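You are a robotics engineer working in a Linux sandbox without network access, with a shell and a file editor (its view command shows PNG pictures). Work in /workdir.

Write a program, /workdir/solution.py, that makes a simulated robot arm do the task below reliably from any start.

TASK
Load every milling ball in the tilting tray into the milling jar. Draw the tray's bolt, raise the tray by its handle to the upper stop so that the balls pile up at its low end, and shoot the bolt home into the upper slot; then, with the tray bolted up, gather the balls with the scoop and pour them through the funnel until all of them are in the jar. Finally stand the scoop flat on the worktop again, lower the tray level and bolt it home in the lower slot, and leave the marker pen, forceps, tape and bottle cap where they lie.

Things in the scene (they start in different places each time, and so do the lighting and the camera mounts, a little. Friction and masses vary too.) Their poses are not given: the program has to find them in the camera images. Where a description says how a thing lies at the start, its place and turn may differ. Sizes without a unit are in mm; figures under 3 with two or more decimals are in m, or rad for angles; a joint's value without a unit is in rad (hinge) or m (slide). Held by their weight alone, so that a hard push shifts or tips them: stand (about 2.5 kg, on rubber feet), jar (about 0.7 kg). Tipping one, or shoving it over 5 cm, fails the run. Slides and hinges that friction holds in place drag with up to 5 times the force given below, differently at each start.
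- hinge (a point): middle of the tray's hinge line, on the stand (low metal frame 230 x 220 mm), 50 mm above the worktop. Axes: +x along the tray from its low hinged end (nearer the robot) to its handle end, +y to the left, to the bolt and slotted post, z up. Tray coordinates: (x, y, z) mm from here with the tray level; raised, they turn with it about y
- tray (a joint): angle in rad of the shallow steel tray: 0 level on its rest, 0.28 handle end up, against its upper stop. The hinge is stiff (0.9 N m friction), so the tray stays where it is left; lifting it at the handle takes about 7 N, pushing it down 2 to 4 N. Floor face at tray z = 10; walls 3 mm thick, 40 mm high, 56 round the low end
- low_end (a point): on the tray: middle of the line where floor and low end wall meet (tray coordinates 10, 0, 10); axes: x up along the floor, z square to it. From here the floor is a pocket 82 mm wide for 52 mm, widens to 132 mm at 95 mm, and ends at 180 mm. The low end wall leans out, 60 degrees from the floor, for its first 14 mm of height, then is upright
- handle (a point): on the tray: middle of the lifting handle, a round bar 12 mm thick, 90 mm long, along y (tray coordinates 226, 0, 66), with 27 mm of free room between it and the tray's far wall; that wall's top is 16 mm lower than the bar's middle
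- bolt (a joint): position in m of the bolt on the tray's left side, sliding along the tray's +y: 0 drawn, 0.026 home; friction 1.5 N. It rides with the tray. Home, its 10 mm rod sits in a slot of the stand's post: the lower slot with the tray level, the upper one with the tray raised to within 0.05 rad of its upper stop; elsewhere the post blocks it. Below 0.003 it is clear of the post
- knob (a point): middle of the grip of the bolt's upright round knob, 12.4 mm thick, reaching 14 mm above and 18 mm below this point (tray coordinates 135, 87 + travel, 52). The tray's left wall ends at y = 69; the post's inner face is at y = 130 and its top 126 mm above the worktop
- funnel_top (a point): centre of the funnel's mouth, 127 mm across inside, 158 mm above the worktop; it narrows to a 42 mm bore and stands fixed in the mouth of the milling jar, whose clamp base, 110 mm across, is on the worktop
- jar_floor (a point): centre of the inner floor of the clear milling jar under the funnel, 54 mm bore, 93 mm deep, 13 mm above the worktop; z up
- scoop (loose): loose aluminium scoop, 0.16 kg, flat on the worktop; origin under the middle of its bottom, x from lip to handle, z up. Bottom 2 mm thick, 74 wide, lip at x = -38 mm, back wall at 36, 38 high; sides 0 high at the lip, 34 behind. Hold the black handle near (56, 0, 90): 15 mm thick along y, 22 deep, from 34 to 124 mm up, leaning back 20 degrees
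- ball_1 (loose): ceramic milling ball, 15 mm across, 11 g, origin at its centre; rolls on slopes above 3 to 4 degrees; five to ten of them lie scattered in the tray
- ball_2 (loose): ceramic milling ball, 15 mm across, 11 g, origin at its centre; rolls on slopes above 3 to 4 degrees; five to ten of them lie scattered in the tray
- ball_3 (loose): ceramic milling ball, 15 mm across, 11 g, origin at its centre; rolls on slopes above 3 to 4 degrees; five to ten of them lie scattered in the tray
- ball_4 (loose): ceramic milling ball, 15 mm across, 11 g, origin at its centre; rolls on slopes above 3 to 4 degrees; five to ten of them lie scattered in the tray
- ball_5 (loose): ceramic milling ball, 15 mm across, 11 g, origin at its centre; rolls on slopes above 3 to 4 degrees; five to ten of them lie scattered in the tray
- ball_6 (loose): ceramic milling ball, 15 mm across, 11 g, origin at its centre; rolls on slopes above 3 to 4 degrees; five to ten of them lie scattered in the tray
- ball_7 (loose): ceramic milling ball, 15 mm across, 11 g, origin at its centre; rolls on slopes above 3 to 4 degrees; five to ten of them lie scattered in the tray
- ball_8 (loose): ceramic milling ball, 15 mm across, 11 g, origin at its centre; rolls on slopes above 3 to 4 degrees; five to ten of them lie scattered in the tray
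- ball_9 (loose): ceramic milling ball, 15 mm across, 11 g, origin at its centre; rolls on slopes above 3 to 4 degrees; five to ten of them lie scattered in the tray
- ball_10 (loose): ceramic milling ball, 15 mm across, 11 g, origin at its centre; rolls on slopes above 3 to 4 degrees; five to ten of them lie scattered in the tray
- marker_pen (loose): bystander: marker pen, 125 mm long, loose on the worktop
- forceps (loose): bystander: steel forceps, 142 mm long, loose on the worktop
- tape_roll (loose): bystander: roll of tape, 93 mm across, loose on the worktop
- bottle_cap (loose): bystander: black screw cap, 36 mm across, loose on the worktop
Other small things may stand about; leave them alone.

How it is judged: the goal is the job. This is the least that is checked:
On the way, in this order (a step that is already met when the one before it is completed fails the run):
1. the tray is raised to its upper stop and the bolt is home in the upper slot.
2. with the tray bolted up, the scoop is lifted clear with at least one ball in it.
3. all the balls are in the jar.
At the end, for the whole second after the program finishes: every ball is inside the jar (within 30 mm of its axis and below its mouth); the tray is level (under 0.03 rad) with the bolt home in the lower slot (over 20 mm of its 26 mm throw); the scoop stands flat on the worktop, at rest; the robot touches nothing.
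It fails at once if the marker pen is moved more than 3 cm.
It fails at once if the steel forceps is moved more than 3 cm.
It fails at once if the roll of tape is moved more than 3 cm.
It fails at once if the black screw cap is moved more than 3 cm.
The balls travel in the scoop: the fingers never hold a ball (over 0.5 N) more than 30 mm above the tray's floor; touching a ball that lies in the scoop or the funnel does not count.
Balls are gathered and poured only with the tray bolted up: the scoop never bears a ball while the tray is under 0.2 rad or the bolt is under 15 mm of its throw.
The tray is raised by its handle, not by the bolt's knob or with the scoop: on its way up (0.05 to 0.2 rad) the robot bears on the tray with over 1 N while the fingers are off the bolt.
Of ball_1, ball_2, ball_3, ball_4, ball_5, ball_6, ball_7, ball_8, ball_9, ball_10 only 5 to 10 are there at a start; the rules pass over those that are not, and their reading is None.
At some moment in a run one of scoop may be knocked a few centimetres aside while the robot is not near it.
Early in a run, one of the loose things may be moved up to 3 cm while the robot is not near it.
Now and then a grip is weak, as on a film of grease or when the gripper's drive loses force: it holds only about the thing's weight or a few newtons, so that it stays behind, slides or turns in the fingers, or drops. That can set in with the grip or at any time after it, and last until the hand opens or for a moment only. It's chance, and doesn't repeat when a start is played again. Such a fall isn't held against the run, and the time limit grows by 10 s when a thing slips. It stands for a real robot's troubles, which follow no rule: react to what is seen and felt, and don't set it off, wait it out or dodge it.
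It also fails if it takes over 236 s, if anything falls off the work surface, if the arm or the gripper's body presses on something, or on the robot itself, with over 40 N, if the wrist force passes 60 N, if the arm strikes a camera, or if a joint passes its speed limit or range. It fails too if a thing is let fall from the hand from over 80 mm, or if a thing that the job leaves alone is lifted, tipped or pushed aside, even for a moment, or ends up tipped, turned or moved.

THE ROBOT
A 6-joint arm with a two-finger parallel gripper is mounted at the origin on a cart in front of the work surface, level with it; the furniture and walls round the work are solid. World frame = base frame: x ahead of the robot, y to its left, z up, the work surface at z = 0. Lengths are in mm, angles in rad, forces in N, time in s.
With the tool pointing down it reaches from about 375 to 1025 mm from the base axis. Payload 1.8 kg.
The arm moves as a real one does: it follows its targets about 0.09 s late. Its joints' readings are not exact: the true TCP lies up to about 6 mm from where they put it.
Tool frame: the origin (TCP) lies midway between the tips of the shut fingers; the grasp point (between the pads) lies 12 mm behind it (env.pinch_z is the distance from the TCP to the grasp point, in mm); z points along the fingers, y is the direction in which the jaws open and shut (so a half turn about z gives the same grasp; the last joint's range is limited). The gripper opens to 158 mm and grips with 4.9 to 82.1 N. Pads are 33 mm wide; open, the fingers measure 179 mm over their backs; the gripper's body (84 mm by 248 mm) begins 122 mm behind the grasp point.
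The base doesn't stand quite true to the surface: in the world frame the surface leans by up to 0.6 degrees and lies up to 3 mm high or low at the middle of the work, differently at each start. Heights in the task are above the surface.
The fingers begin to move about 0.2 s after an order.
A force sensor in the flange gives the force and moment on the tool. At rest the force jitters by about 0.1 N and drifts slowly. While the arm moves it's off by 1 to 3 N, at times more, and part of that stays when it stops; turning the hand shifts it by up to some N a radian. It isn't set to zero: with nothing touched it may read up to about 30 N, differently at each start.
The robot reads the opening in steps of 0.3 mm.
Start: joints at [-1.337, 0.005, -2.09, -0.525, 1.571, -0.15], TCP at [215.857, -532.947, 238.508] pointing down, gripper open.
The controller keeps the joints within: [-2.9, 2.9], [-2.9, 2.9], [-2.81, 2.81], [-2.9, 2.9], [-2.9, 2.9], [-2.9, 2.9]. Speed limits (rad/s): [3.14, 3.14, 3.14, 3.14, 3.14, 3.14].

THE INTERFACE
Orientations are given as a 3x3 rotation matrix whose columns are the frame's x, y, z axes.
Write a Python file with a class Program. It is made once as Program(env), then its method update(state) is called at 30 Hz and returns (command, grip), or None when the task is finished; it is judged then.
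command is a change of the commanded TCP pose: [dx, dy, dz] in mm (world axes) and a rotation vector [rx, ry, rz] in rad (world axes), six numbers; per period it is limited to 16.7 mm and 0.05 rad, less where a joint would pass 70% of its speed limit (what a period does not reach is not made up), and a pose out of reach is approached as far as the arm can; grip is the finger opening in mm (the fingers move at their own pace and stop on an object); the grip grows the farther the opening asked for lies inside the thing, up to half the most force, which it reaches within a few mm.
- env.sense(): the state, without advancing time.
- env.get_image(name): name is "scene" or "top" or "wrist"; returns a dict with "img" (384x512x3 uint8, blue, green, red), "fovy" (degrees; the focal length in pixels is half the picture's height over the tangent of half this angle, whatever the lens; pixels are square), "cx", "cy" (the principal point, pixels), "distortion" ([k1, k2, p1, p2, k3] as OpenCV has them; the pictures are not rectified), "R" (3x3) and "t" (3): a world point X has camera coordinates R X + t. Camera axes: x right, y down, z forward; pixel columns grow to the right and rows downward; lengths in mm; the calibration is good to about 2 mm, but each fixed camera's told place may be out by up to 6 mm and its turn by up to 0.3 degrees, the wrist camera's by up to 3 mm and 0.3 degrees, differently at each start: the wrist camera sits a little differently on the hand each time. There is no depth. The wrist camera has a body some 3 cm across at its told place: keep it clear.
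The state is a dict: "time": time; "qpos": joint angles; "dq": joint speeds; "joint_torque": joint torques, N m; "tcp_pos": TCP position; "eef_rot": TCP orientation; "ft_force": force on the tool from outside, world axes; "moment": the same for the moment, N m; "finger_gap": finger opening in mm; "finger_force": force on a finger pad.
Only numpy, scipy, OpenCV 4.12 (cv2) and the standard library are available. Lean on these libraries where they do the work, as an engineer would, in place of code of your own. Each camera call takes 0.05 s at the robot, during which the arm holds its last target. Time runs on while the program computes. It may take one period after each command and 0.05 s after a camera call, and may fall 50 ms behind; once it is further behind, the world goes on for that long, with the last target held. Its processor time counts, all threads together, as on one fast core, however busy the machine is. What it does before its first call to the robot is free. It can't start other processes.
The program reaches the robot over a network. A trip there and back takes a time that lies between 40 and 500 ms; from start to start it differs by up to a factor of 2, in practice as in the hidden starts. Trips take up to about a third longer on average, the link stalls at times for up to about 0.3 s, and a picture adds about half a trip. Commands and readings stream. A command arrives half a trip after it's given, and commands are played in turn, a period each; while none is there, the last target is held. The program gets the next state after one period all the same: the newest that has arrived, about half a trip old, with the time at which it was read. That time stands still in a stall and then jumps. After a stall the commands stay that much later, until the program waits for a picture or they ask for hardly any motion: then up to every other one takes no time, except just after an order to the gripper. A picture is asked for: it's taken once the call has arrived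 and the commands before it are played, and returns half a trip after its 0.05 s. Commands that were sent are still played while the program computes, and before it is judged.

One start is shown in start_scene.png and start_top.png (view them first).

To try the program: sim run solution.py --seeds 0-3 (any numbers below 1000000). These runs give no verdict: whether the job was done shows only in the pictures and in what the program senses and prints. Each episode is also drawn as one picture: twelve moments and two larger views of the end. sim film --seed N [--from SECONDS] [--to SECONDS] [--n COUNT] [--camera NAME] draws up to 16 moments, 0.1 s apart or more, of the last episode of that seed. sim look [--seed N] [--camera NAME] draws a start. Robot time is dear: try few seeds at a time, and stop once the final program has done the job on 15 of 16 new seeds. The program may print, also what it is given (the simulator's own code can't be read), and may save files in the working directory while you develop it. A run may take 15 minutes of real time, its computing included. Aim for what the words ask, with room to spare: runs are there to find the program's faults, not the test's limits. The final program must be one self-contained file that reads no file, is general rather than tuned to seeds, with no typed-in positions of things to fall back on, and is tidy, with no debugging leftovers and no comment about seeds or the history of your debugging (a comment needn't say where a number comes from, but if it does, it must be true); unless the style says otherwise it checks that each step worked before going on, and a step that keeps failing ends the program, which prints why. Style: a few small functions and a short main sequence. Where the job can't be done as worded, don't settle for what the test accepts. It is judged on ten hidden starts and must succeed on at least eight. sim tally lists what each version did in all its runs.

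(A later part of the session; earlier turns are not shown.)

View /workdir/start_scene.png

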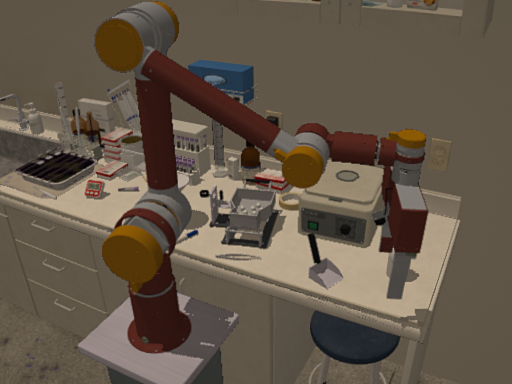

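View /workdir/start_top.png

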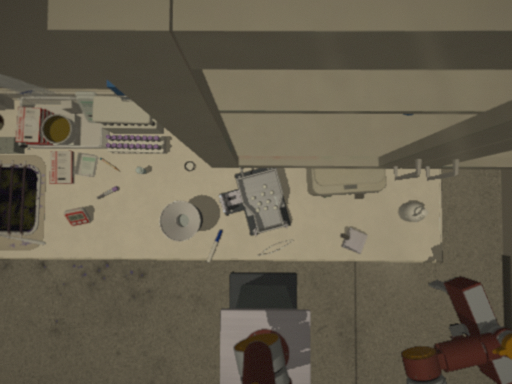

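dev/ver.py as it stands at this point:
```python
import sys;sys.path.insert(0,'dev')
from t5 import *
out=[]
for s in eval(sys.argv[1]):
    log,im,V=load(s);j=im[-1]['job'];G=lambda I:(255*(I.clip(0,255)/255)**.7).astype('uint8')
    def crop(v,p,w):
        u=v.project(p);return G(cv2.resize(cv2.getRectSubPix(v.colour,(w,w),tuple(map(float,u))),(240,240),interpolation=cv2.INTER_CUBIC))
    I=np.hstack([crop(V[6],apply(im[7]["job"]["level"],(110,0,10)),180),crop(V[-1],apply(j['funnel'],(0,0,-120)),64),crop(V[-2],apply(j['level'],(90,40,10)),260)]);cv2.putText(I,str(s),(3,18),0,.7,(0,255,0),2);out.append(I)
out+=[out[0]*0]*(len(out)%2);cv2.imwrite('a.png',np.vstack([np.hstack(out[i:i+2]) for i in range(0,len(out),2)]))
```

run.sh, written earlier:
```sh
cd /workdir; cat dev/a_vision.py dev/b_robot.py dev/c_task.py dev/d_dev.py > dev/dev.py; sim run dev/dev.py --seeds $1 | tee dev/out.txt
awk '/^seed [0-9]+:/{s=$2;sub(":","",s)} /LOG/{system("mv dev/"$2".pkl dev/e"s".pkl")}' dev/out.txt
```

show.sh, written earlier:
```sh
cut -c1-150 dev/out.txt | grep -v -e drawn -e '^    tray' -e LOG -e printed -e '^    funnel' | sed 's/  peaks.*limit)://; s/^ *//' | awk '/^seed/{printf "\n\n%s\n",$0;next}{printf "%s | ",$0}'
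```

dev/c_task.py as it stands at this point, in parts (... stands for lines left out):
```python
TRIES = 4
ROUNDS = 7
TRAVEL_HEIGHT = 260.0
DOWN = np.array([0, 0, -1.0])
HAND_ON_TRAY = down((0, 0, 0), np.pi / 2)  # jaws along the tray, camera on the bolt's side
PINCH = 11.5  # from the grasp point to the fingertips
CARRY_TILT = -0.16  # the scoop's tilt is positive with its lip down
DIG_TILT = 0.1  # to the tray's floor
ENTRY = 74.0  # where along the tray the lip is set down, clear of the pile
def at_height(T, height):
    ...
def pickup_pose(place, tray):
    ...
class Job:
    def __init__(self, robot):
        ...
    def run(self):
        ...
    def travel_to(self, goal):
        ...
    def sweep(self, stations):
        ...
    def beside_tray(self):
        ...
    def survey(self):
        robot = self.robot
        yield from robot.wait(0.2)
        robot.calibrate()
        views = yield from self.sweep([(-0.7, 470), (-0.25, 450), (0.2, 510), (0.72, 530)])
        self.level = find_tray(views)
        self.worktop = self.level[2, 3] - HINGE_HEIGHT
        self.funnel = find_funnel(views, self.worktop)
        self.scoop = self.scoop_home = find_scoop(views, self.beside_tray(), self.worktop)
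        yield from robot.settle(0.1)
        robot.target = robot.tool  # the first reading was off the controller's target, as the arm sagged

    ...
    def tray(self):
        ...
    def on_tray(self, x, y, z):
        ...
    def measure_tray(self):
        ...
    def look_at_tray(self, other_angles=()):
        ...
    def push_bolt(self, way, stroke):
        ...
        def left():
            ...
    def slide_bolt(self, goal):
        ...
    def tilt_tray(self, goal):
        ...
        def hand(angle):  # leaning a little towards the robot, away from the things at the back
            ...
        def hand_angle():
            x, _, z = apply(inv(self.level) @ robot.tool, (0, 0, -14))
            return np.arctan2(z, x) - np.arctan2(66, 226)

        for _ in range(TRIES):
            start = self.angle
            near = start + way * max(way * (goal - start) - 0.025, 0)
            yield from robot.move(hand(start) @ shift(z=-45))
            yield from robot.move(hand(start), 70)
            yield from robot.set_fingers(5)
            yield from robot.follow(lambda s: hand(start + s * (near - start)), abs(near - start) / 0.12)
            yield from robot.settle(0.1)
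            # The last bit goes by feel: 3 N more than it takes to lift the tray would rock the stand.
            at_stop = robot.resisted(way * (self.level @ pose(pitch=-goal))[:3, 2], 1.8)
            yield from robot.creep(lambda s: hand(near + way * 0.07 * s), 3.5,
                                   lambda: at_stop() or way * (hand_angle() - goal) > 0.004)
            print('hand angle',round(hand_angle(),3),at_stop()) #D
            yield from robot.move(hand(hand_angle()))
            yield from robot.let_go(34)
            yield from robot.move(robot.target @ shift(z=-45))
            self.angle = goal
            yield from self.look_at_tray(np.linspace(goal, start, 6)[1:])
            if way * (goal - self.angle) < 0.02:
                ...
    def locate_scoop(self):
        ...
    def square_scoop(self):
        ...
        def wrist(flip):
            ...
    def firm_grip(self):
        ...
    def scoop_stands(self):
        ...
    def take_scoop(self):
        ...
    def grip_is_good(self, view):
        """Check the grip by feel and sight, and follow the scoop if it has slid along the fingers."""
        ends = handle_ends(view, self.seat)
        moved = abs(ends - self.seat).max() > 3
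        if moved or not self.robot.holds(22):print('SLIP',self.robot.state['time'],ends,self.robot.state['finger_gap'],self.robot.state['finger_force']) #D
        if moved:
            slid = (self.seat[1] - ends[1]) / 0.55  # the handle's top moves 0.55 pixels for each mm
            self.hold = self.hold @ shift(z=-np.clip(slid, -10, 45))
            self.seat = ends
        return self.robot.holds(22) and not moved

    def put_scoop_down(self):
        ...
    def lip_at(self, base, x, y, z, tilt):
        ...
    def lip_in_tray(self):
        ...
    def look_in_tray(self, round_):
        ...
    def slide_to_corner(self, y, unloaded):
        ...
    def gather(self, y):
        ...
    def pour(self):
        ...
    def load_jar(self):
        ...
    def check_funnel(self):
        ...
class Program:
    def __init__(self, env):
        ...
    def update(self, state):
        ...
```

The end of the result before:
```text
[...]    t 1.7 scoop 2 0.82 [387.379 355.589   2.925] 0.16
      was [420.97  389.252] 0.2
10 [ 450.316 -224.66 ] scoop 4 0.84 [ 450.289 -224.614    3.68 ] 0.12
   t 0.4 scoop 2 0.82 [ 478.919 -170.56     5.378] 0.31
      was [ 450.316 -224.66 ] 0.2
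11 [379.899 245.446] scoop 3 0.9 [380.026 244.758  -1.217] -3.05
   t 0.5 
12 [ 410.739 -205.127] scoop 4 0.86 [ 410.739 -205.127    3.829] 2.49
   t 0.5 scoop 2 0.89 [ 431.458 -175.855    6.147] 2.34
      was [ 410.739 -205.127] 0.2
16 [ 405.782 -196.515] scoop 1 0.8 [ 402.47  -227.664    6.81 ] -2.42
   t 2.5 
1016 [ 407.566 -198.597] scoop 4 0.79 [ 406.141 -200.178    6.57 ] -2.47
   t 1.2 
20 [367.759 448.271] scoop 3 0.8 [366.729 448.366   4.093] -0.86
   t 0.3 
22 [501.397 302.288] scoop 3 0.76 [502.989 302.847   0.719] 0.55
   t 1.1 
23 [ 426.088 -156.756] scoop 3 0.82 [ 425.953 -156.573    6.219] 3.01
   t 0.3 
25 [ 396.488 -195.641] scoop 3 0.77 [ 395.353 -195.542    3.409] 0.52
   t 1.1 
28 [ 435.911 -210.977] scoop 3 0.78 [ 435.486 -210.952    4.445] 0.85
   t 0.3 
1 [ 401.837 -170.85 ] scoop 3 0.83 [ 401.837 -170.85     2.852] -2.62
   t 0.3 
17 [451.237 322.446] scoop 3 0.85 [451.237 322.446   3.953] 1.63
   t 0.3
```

```bash
cd /workdir; sed -i 's/if way \* (goal - self.angle) < 0.02:/if way * (goal - self.angle) < 0.03:/' dev/c_task.py; sh dev/run.sh 16,5,30,31 >/dev/null; sh dev/show.sh; python3 dev/ver.py 16,5,30,31
```

View /workdir/a.png

```text


seed 16: ran (133.07 s, 5.47 s of it while the program computed)
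{'wrist_N': 13.61, 'joint_speed': 0.6} | scoop 1 0.8 [ 402.47  -227.664    6.81 ] -2.42 | level [482.573  86.335  58.79 ] -0.37 [0.93 0.89 0.78] touch -1.7 | track 0.014 [0.019 0.774] travel 24.6 [0.94 1.  ] | track 0.019 [-0.315  0.483] travel -0.8 [0.98 1.  ] | hand angle 0.285 False | track 0.275 [-1.989 -0.681] travel -0.2 [1. 1.] | track 0.269 [-0.354  0.537] travel 25.7 [1. 1.] | scoop 2 0.78 [ 405.44  -200.913    7.25 ] -2.48 | along [2.103 2.668] -0.026 [0.71 0.69] | 63.6417 seat [-21  31] 21.84 | in tray 0.259 [ 0.284 -0.686] [0.9  0.82 0.9 ] | balls [-19.0, 33.0, -34.0, 6.0, 19.0] 1.0 | 77.2167 floor -0.8 y 0.0 corner [-1.673 -0.764 -0.081] | in tray 0.244 [ 0.16  -0.116] [0.97 0.81 0.91] | balls [7.0, -31.0, 31.0] 0.31 | put 0.1 | along [-1.674  2.511] -0.024 [0.68 0.75] | throat 0.3967747799275851 | track 0.252 [-0.302  0.377] travel 25.7 [1. 1.] | track 0.257 [-1.038 -0.693] travel -0.9 [1. 1.] | hand angle 0.02 True | track 0.015 [ 0.327 -0.955] travel -0.2 [0.94 0.95] | track 0.015 [-0.127  0.407] travel 25.5 [0.96 1.  ] | Done: the tray is empty and bolted level, and the scoop is back on the worktop. | END 129.0583 | 

seed 5: ran (137.77 s, 4.03 s of it while the program computed)
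{'wrist_N': 16.6, 'joint_speed': 0.6} | scoop 4 0.8 [512.772 475.552   1.751] 1.19 | level [460.231 102.163  54.388] -0.35 [1.   1.   0.84] touch -0.7 | track 0.006 [-0.248 -0.01 ] travel 22.4 [0.98 1.  ] | track 0.007 [-0.454  0.193] travel -0.4 [1. 1.] | hand angle 0.285 False | track 0.277 [-1.58  -0.503] travel -0.0 [0.98 1.  ] | track 0.274 [-0.316  0.286] travel 26.2 [1. 1.] | scoop 2 0.81 [573.964 462.432   4.335] 0.76 | along [-2.641  0.124] -0.004 [0.66 0.78] | 61.45 seat [-20  28] 21.84 | in tray 0.262 [ 0.054 -1.058] [1.  0.9 0.8] | balls [-34.0, -19.0, 33.0, 18.0] 1.0 | 76.7833 floor -3.0 y 0.0 corner [-2.388 -0.043 -2.984] | in tray 0.248 [-0.009 -0.135] [1.   0.84 0.84] | balls [-34.0] 0.14 | put -0.3 | along [-2.434 -2.498] 0.003 [0.62 0.84] | throat 0.516659725673753 | track 0.254 [0.007 0.261] travel 26.6 [0.96 1.  ] | track 0.261 [-1.36 -0.62] travel -0.1 [0.98 1.  ] | hand angle 0.005 True | track 0.005 [0.027 0.109] travel -0.6 [0.98 1.  ] | track 0.007 [ 0.012 -0.032] travel 25.6 [1. 1.] | Done: the tray is empty and bolted level, and the scoop is back on the worktop. | END 132.925 | 

seed 30: ran (164.66 s, 2.93 s of it while the program computed)
{'wrist_N': 15.61, 'joint_speed': 0.59} | scoop 4 0.81 [387.788 454.92    1.299] -0.27 | level [456.404  86.176  54.179] 0.22 [0.95 0.96 0.68] touch -1.0 | track 0.002 [-0.555 -0.227] travel 26.0 [1. 1.] | track 0.001 [-0.218  0.103] travel -0.2 [1.   0.95] | hand angle 0.283 True | track 0.282 [-1.396 -0.4  ] travel 0.3 [1. 1.] | track 0.288 [-3.244  0.363] travel 26.0 [1. 1.] | scoop 2 0.9 [386.398 454.947   2.484] -0.26 | along [ 4.737 -2.197] -0.014 [0.9 0.7] | 60.3583 seat [-21  27] 21.84 | in tray 0.263 [ 0.506 -1.149] [1.   0.91 0.93] | balls [-33.0, 0.0, 17.0, -15.0, 32.0] 1.0 | SLIP 65.6083 [-20  23] 21.84 41.047512888908386 | put -0.1 | scoop 2 0.95 [387.225 459.6     2.652] 2.15 | along [ 1.688 -2.229] -0.013 [0.93 0.67] | 91.1583 seat [-21  27] 21.84 | in tray 0.27 [ 0.262 -0.015] [1.   0.85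 0.83] | balls [-33.0, 0.0, 16.0, -15.0, 32.0] 1.0 | 104.625 floor 2.2 y 0.0 corner [ 0.725 -0.087  2.252] | in tray 0.256 [ 0.336 -0.099] [1.   0.91 0.93] | balls [34.0] 0.2 | put 0.4 | along [ 0.639 -2.108] -0.004 [0.9  0.71] | throat 0.5540177897060834 | track 0.264 [-1.38   0.234] travel 26.7 [0.98 1.  ] | track 0.269 [-1.543  0.038] travel -0.1 [1. 1.] | hand angle 0.003 True | track 0.001 [ 0.185 -0.385] travel 0.1 [1. 1.] | track 0.006 [-1.426  0.161] travel 26.3 [0.98 1.  ] | Done: the tray is empty and bolted level, and the scoop is back on the worktop. | END 159.5833 | 

seed 31: ran (162.41 s, 3.79 s of it while the program computed)
{'wrist_N': 19.86, 'joint_speed': 0.65} | scoop 4 0.85 [ 441.111 -165.863    3.264] 0.21 | level [460.847  24.36   55.02 ] 0.16 [1.   0.87 0.84] touch 1.4 | track 0.002 [-0.637  0.739] travel 23.6 [1. 1.] | track 0.004 [-0.039  0.074] travel -0.0 [0.98 1.  ] | hand angle 0.285 False | track 0.285 [-0.646  0.222] travel -0.2 [1.   0.95] | track 0.288 [-1.352  0.465] travel 25.6 [1. 1.] | scoop 2 0.92 [ 408.946 -177.182    5.888] 0.16 | along [5.616 4.866] -0.016 [0.95 0.76] | 62.125 seat [-20  28] 21.84 | SLIP 62.9583 [-25  17] 21.84 6.315034478902817 | put -15.4 | scoop 2 0.85 [ 439.485 -177.496    5.796] -2.22 | along [1.963 4.279] -0.004 [0.98 0.62] | 86.7417 seat [-20  28] 21.84 | in tray 0.265 [-0.251 -0.808] [1.   0.89 0.75] | balls [25.0, -19.0] 1.0 | 100.65 floor 1.9 y 0.0 corner [ 1.314 -0.424  1.323] | in tray 0.249 [-0.142 -0.008] [1.   0.82 0.51] | balls [-21.0] 0.28 | put 0.7 | along [-0.839  2.479] -0.022 [0.95 0.69] | throat 0.48548159135914065 | track 0.26 [ 0.235 -0.871] travel 26.7 [0.98 1.  ] | track 0.263 [-0.37  -0.192] travel 0.3 [1. 1.] | hand angle -0.004 True | track 0.002 [0.778 0.428] travel 0.1 [0.98 1.  ] | track 0.002 [-0.026 -0.09 ] travel 26.3 [0.94 1.  ] | Done: the tray is empty and bolted level, and the scoop is back on the worktop. | END 158.4667 | 4 run |
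```

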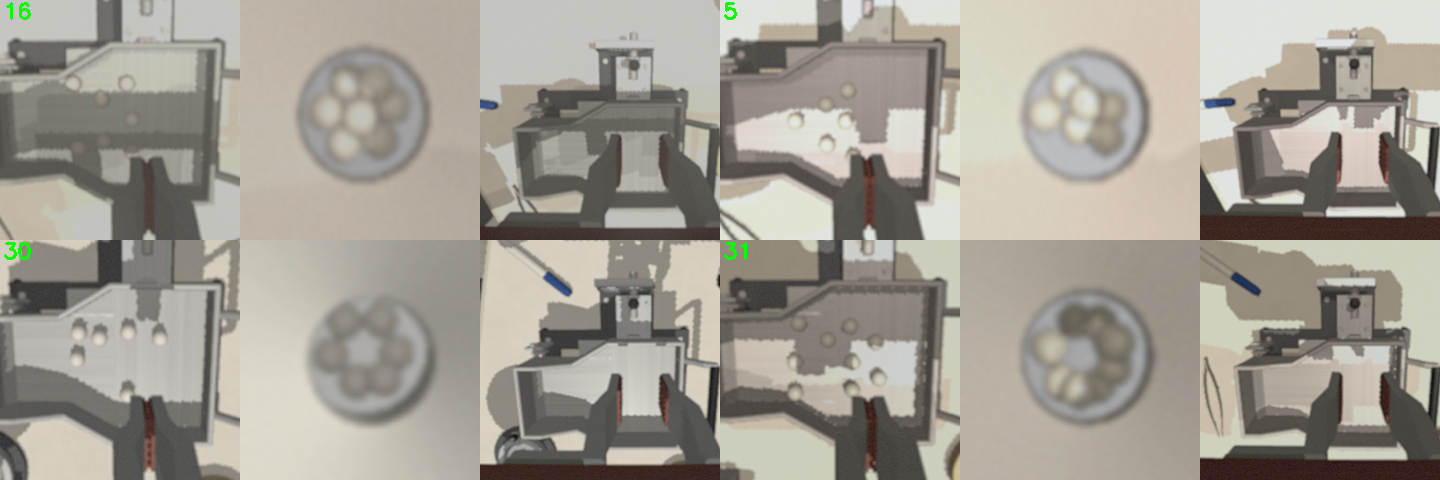

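```bash
cd /workdir; python3 - <<'E'
p='dev/c_task.py';s=open(p).read()
s=s.replace("""        moved = abs(ends - self.seat).max() > 3
""","""        moved = abs(ends - self.seat).max() > 3 and np.prod(ends - self.seat) > 0  # both ends the same way
""")
open(p,'w').write(s)
E
cat dev/a_vision.py dev/b_robot.py dev/c_task.py | grep -v '#D' > solution.py; python3 -m pyflakes solution.py 2>&1 | head; awk 'length>115' solution.py; grep -n "print\|seed" solution.py; tail -30 dev/out.txt | grep -i -e drawn -e limit; ls; sim --help | head -30
```

```text
        tray, _ = fit([view], [BAR_FROM_LEFT], level @ pose(pitch=-angle), (4, 4, 0.05, 0.02, 1e-5, 1e-5), (8, 4, 2))
552:        print("Done: the tray is empty and bolted level, and the scoop is back on the worktop.")
944:            print(f"Stopped: {why}.")
seed 5 drawn, picture: /workdir/pics/film_43_5.png
seed 16 drawn, picture: /workdir/pics/film_43_16.png
seed 30 drawn, picture: /workdir/pics/film_43_30.png
seed 31 drawn, picture: /workdir/pics/film_43_31.png
a.png
b.png
c.png
dev
pics
solution.py
start_scene.png
start_top.png
usage: sim [-h] {run,look,film,tally} ...

positional arguments:
  {run,look,film,tally}

options:
  -h, --help            show this help message and exit
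```

View /workdir/pics/film_43_31.png

```bash
cd /workdir; sim film --help; sim run --help; grep -n "^seed" -A2 dev/out.txt | cut -c1-200; sim tally | tail -8
```

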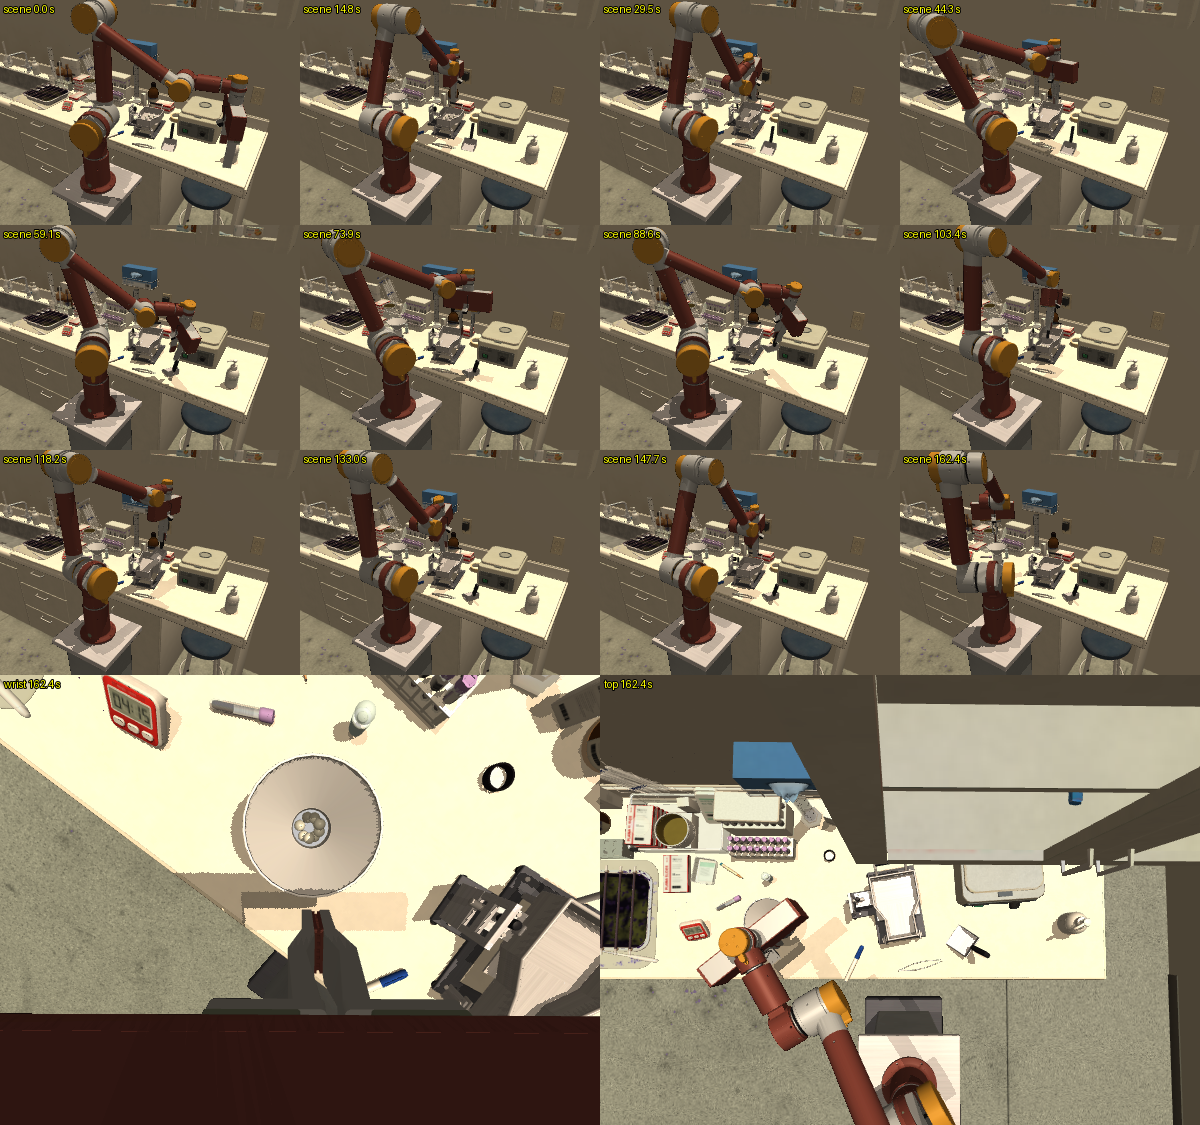

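```text
usage: sim film [-h] [--seed SEED] [--from START] [--to STOP] [--n N]
                [--camera CAMERA]

options:
  -h, --help       show this help message and exit
  --seed SEED
  --from START
  --to STOP
  --n N
  --camera CAMERA
usage: sim run [-h] [--seeds SEEDS] [--film] program

positional arguments:
  program

options:
  -h, --help     show this help message and exit
  --seeds SEEDS
  --film
1:seed 16: ran (133.07 s, 5.47 s of it while the program computed)
2-  peaks (forces smoothed over 0.04 s; joint_speed as a share of its limit): {'wrist_N': 13.61, 'joint_speed': 0.6}
3-  printed:
--
32:seed 5: ran (137.77 s, 4.03 s of it while the program computed)
33-  peaks (forces smoothed over 0.04 s; joint_speed as a share of its limit): {'wrist_N': 16.6, 'joint_speed': 0.6}
34-  printed:
--
63:seed 30: ran (164.66 s, 2.93 s of it while the program computed)
64-  peaks (forces smoothed over 0.04 s; joint_speed as a share of its limit): {'wrist_N': 15.61, 'joint_speed': 0.59}
65-  printed:
--
101:seed 31: ran (162.41 s, 3.79 s of it while the program computed)
102-  peaks (forces smoothed over 0.04 s; joint_speed as a share of its limit): {'wrist_N': 19.86, 'joint_speed': 0.65}
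103-  printed:
--
137:seed 5 drawn, picture: /workdir/pics/film_43_5.png
138:seed 16 drawn, picture: /workdir/pics/film_43_16.png
139:seed 30 drawn, picture: /workdir/pics/film_43_30.png
140:seed 31 drawn, picture: /workdir/pics/film_43_31.png
141-4 run
version 4, dev/dev.py: 1 runs, on seeds 0; peak wrist force 26 N, highest fall 6 mm, largest shift of a thing to be left alone 0 mm
version 5, dev/dev.py: 4 runs, on seeds 0,8,20,23; peak wrist force 27 N, highest fall 751 mm, largest shift of a thing to be left alone 0 mm
version 6, dev/dev.py: 4 runs, on seeds 0,8,20,23; peak wrist force 43 N, highest fall 96 mm, largest shift of a thing to be left alone 0 mm
version 7, dev/dev.py: 4 runs, on seeds 0,11,23,25; peak wrist force 32 N, highest fall 109 mm, largest shift of a thing to be left alone 0 mm
version 8, dev/dev.py: 8 runs, on seeds 3-5,10,16,22-23,28; peak wrist force 61 N, highest fall 109 mm, largest shift of a thing to be left alone 0 mm
version 9, dev/dev.py: 8 runs, on seeds 2,5-7,9-10,12,16; peak wrist force 20 N, highest fall 95 mm, largest shift of a thing to be left alone 2 mm
version 10, dev/dev.py: 4 runs, on seeds 5,16,30-31; peak wrist force 20 N, highest fall 118 mm, largest shift of a thing to be left alone 0 mm
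The program as it stands hasn't run.
```

```bash
cd /workdir; for s in 2 6 7 9 10 12; do sim film --seed $s --camera top --n 4; done; python3 -c "
import cv2,glob,os
for f in sorted(glob.glob('pics/*'),key=os.path.getmtime)[-6:]:print(f,cv2.imread(f).shape)"
```

```text
picture: /workdir/pics/part_5_2.png
picture: /workdir/pics/part_6_6.png
picture: /workdir/pics/part_7_7.png
picture: /workdir/pics/part_8_9.png
picture: /workdir/pics/part_9_10.png
picture: /workdir/pics/part_10_12.png
pics/part_5_2.png (900, 1200, 3)
pics/part_6_6.png (900, 1200, 3)
pics/part_7_7.png (900, 1200, 3)
pics/part_8_9.png (900, 1200, 3)
pics/part_9_10.png (900, 1200, 3)
pics/part_10_12.png (900, 1200, 3)
```

```bash
cd /workdir; python3 -c "
import cv2,numpy as np
out=[]
for f in '5_2 6_6 7_7 8_9 9_10 10_12'.split():
    I=cv2.imread(f'pics/part_{f}.png');A=I[:450,:600];B=I[450:,600:]
    D=cv2.absdiff(A,B)
    out.append(np.hstack([cv2.resize(x[130:330,60:520],None,fx=1.5,fy=1.5) for x in(A,B,D)]))
cv2.imwrite('a.png',np.vstack(out))"
```

View /workdir/a.png

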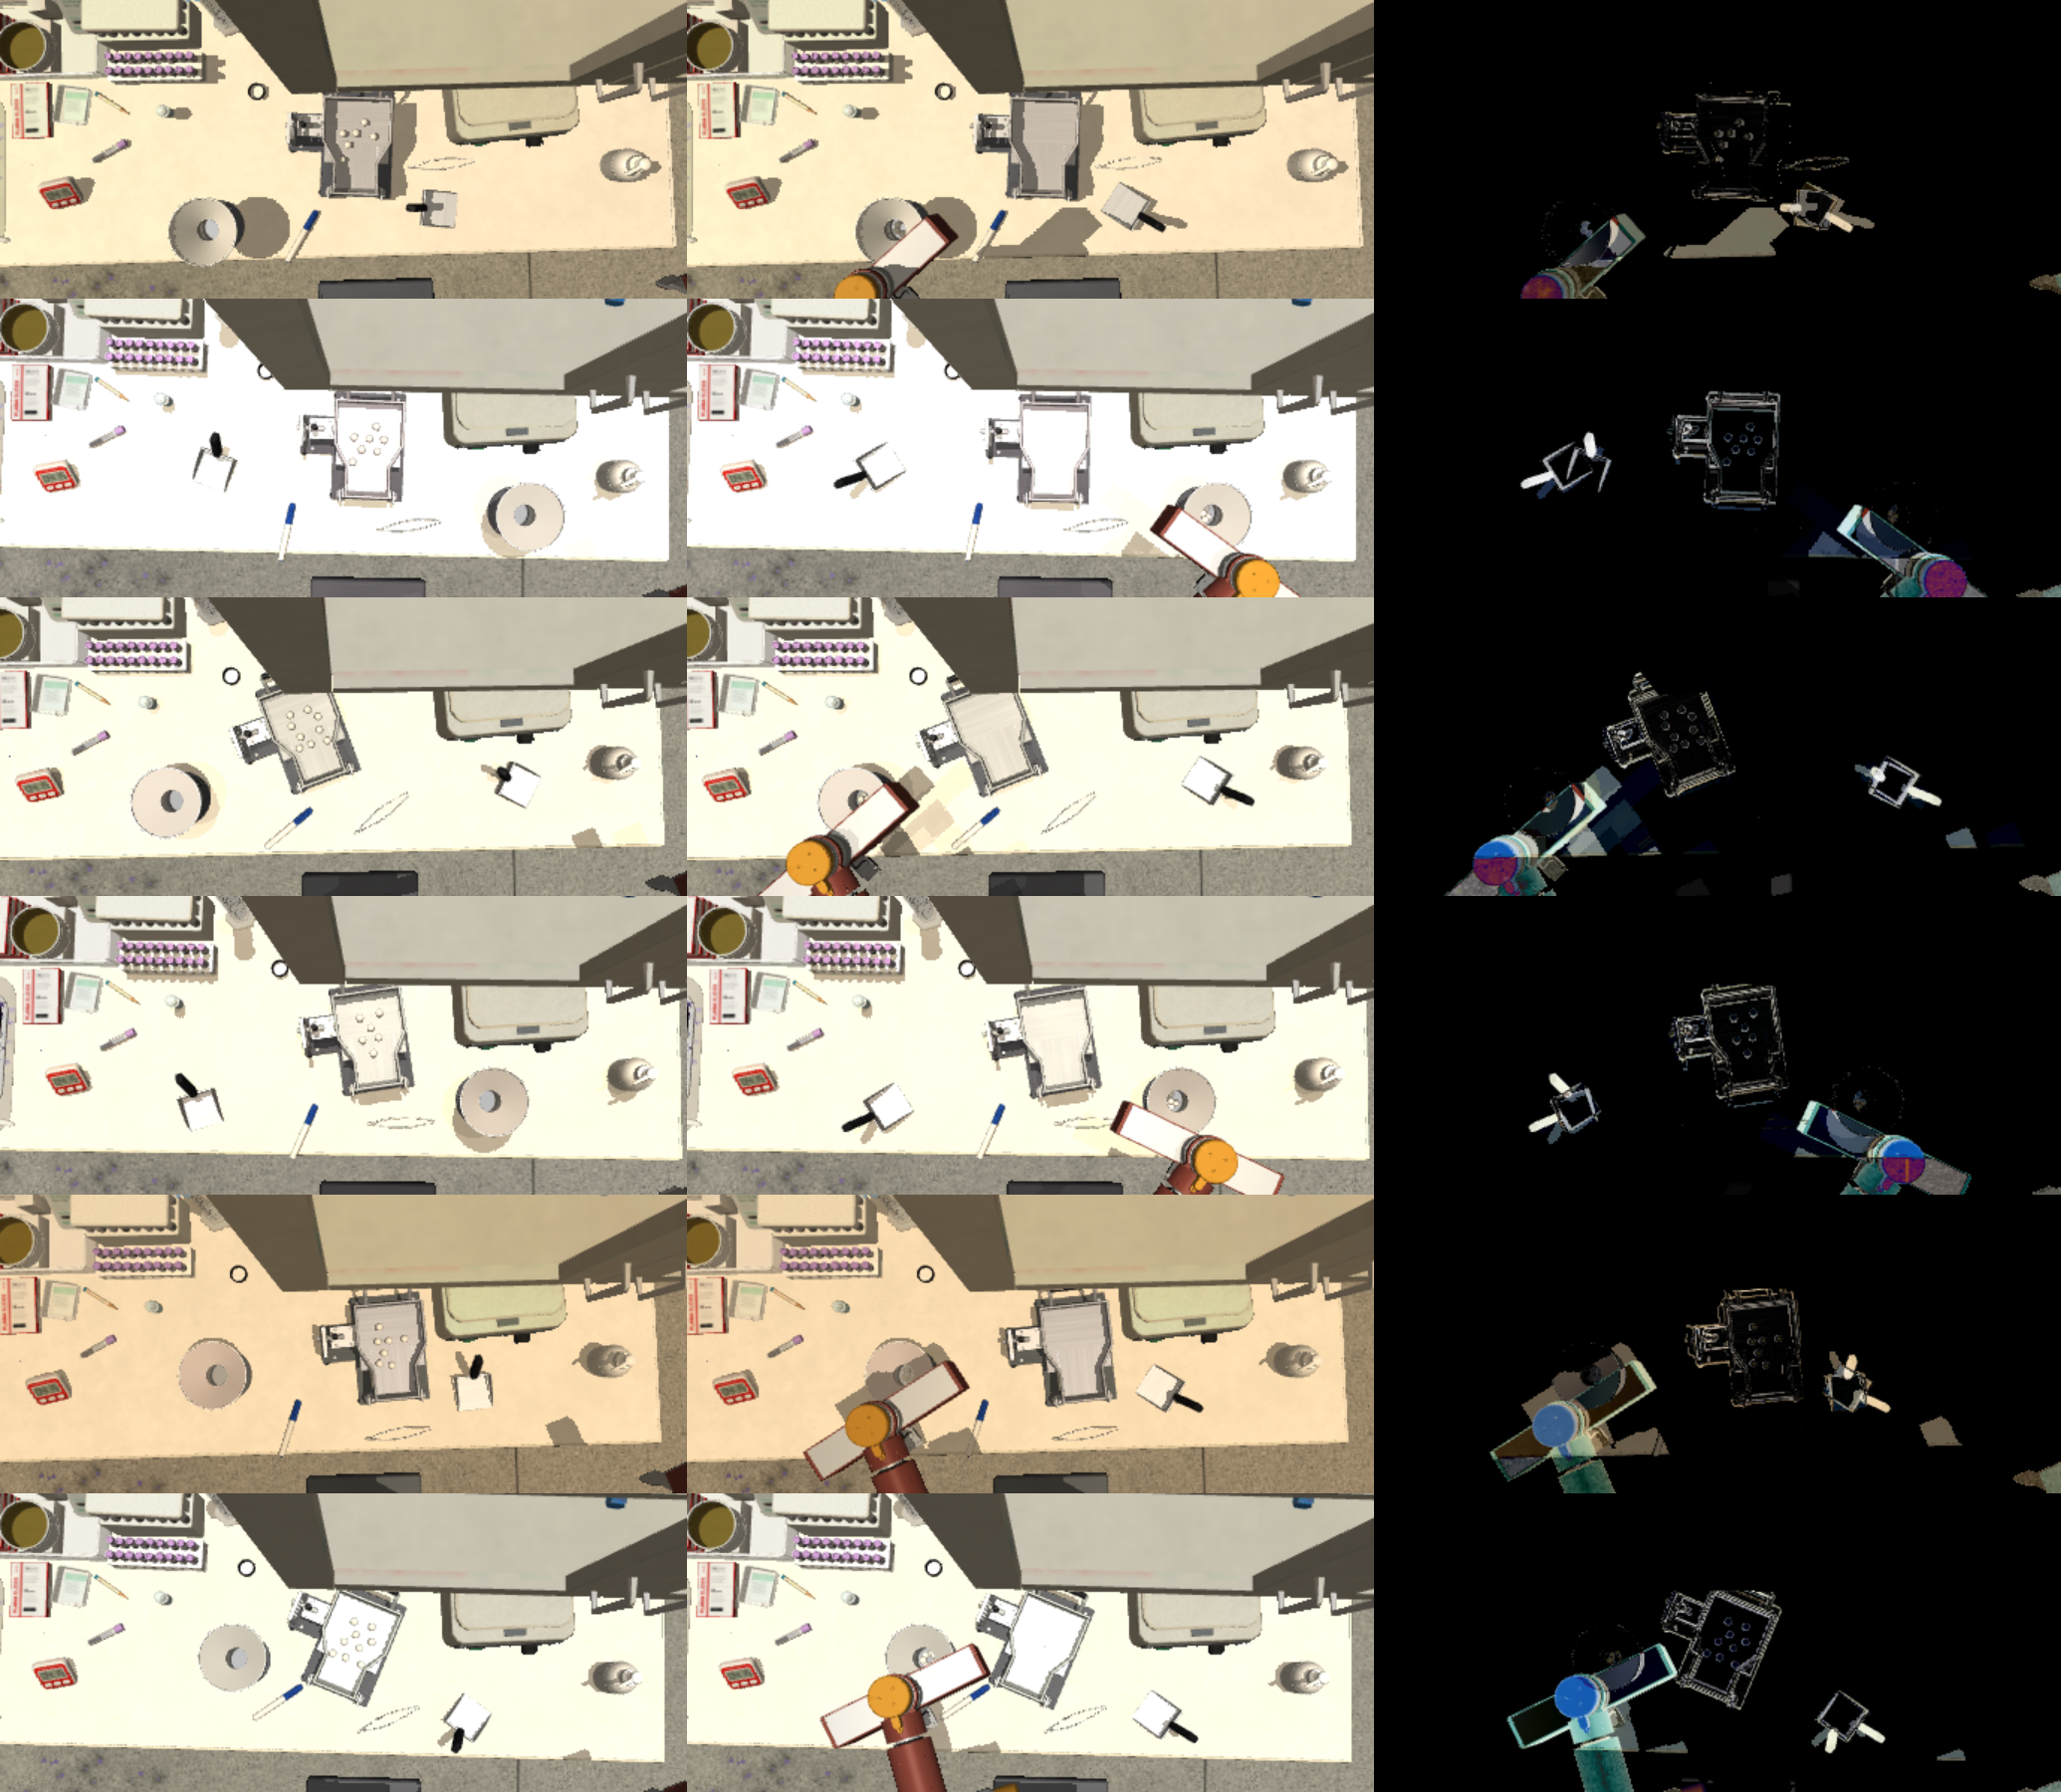

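```bash
cd /workdir; for r in "0 45" "45 66"; do set -- $r; for k in 0 1; do a=$(python3 -c "print($1+($2-$1)*$k/2)"); b=$(python3 -c "print($1+($2-$1)*($k+1)/2)"); sim film --seed 2 --camera top --n 4 --from $a --to $b; done; done; python3 -c "
import cv2,numpy as np,glob,os
F=sorted(glob.glob('pics/*'),key=os.path.getmtime)[-4:];out=[];A=None
for f in F:
    I=cv2.imread(f);row=[];row2=[]
    for B in (I[:450,:600],I[:450,600:],I[450:,:600],I[450:,600:]):
        if A is None:A=B
        c=lambda x:cv2.resize(x[215:295,315:405],None,fx=2.7,fy=2.7)
        t=c(B);t[:16,:100]=B[:16,:100];row+=[t,c(cv2.absdiff(A,B))*3]
    out.append(np.hstack(row))
cv2.imwrite('a.png',np.vstack(out))"
```

View /workdir/a.png

```text
picture: /workdir/pics/part_11_2.png
picture: /workdir/pics/part_12_2.png
picture: /workdir/pics/part_13_2.png
picture: /workdir/pics/part_14_2.png
```

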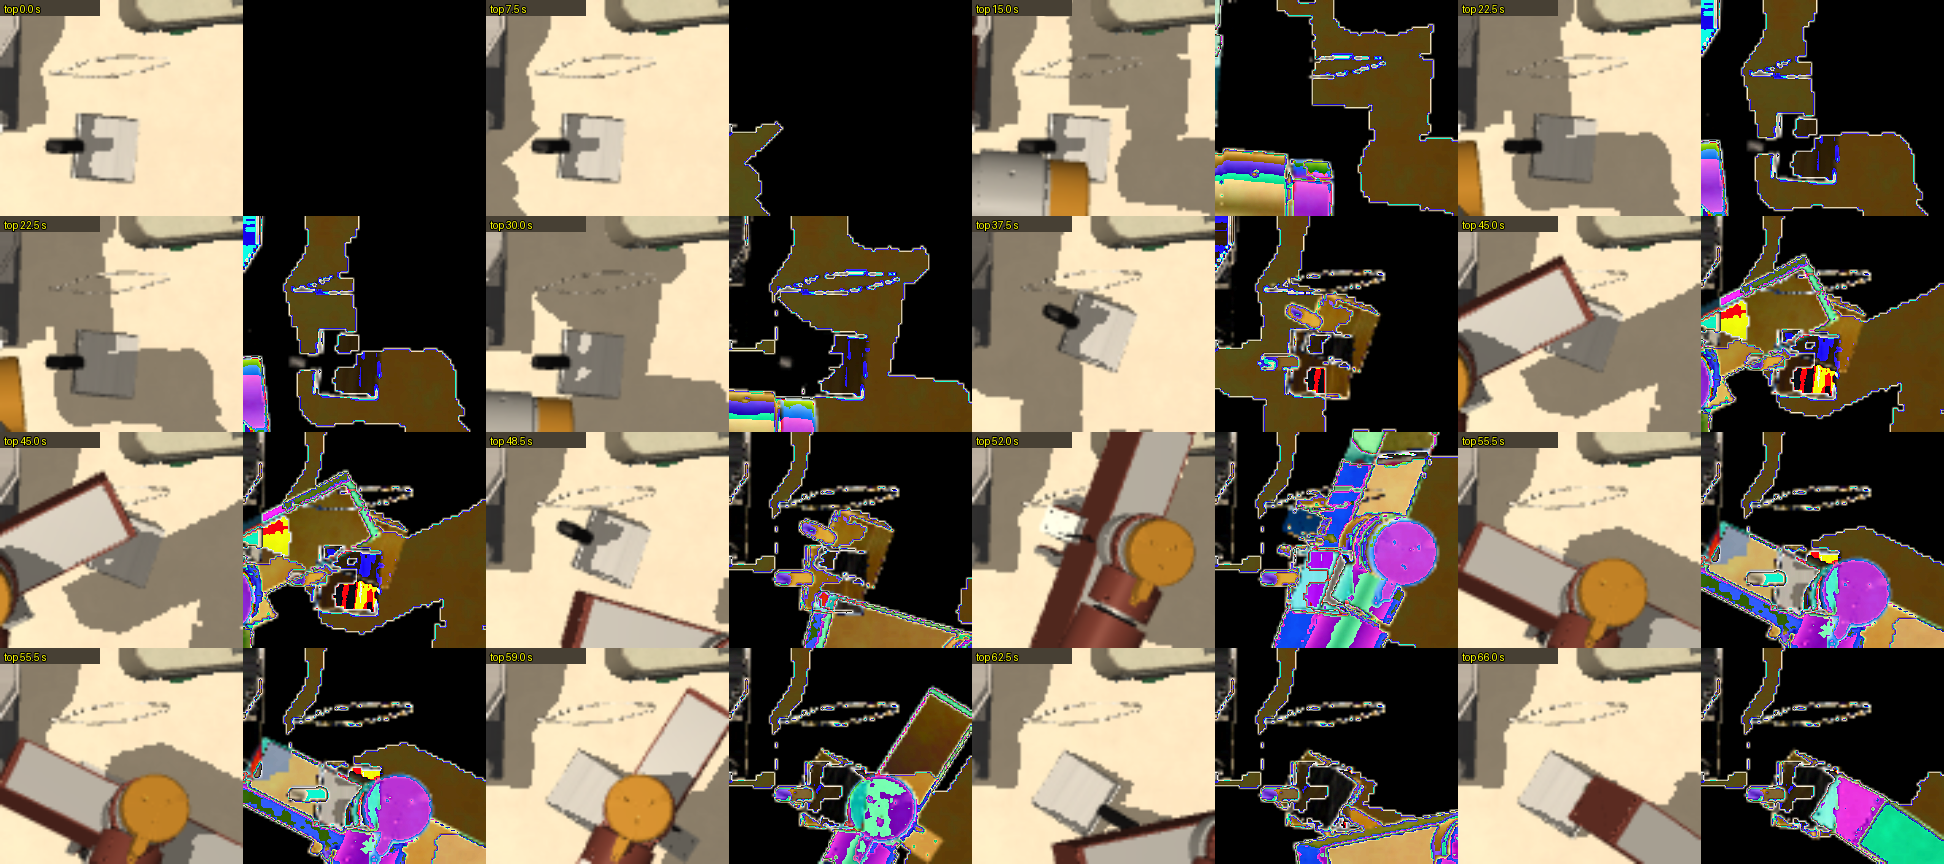

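```bash
cd /workdir; python3 - <<'E'
p='dev/a_vision.py';s=open(p).read()
s=s.replace("""        tray, _ = fit([view], [BAR_FROM_LEFT], level @ pose(pitch=-angle), (4, 4, 0.05, 0.02, 1e-5, 1e-5), (8, 4, 2))
""","""        guess = level @ pose(pitch=-angle)
        tray, _ = fit([view], [BAR_FROM_LEFT], guess, (4, 4, 0.05, 0.02, 1e-5, 1e-5), (8, 4, 2))
""")
open(p,'w').write(s)
p='dev/c_task.py';s=open(p).read()
s=s.replace("# the first reading was off the controller's target, as the arm sagged","# at rest, the reading tells where the controller's target is")
open(p,'w').write(s)
E
cat dev/a_vision.py dev/b_robot.py dev/c_task.py | grep -v '#D' > solution.py; python3 -m pyflakes solution.py; python3 -c "import solution"; 
cat > dev/fin.py <<'E'
import sys,subprocess,cv2,numpy as np,glob,os
out=[]
for s in eval(sys.argv[1]):
    f=subprocess.run(f'sim film --seed {s} --camera top --n 4',shell=True,capture_output=True,text=True).stdout.split()[-1]
    I=cv2.imread(f);A=I[:450,:600];B=I[450:,600:]
    W=cv2.imread(sorted(glob.glob(f'pics/film_*_{s}.png'),key=os.path.getmtime)[-1])[675:1020,:600]
    R=[cv2.resize(x[150:330,130:490],None,fx=1.5,fy=1.5) for x in(A,B,cv2.absdiff(A,B))]+[cv2.resize(W,(470,270))]
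    R=np.hstack(R);cv2.putText(R,str(s),(3,22),0,.8,(0,160,0),2);out.append(R)
cv2.imwrite('a.png',np.vstack(out))
E
sim run solution.py --seeds 100-103 | grep -v drawn; python3 dev/fin.py 100,101,102,103; sim tally | tail -2
```

View /workdir/a.png

```text
seed 100: ran (151.87 s, 1.84 s of it while the program computed)
  peaks (forces smoothed over 0.04 s; joint_speed as a share of its limit): {'wrist_N': 16.47, 'joint_speed': 0.58}
  printed:
    Done: the tray is empty and bolted level, and the scoop is back on the worktop.
seed 101: ran (133.81 s, 1.75 s of it while the program computed)
  peaks (forces smoothed over 0.04 s; joint_speed as a share of its limit): {'wrist_N': 18.18, 'joint_speed': 0.66}
  printed:
    Done: the tray is empty and bolted level, and the scoop is back on the worktop.
seed 102: ran (133.3 s, 1.59 s of it while the program computed)
  peaks (forces smoothed over 0.04 s; joint_speed as a share of its limit): {'wrist_N': 19.36, 'joint_speed': 0.58}
  printed:
    Done: the tray is empty and bolted level, and the scoop is back on the worktop.
seed 103: ran (20.26 s, 2.48 s of it while the program computed)
  peaks (forces smoothed over 0.04 s; joint_speed as a share of its limit): {'wrist_N': 14.47, 'joint_speed': 0.44}
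  printed:
    Stopped: the tray's handle and the bolt's knob are not to be seen.
4 run
version 10, dev/dev.py: 4 runs, on seeds 5,16,30-31; peak wrist force 20 N, highest fall 118 mm, largest shift of a thing to be left alone 0 mm
version 11, solution.py as it stands: 4 runs, on seeds 100-103; peak wrist force 19 N, highest fall 108 mm, largest shift of a thing to be left alone 0 mm
```

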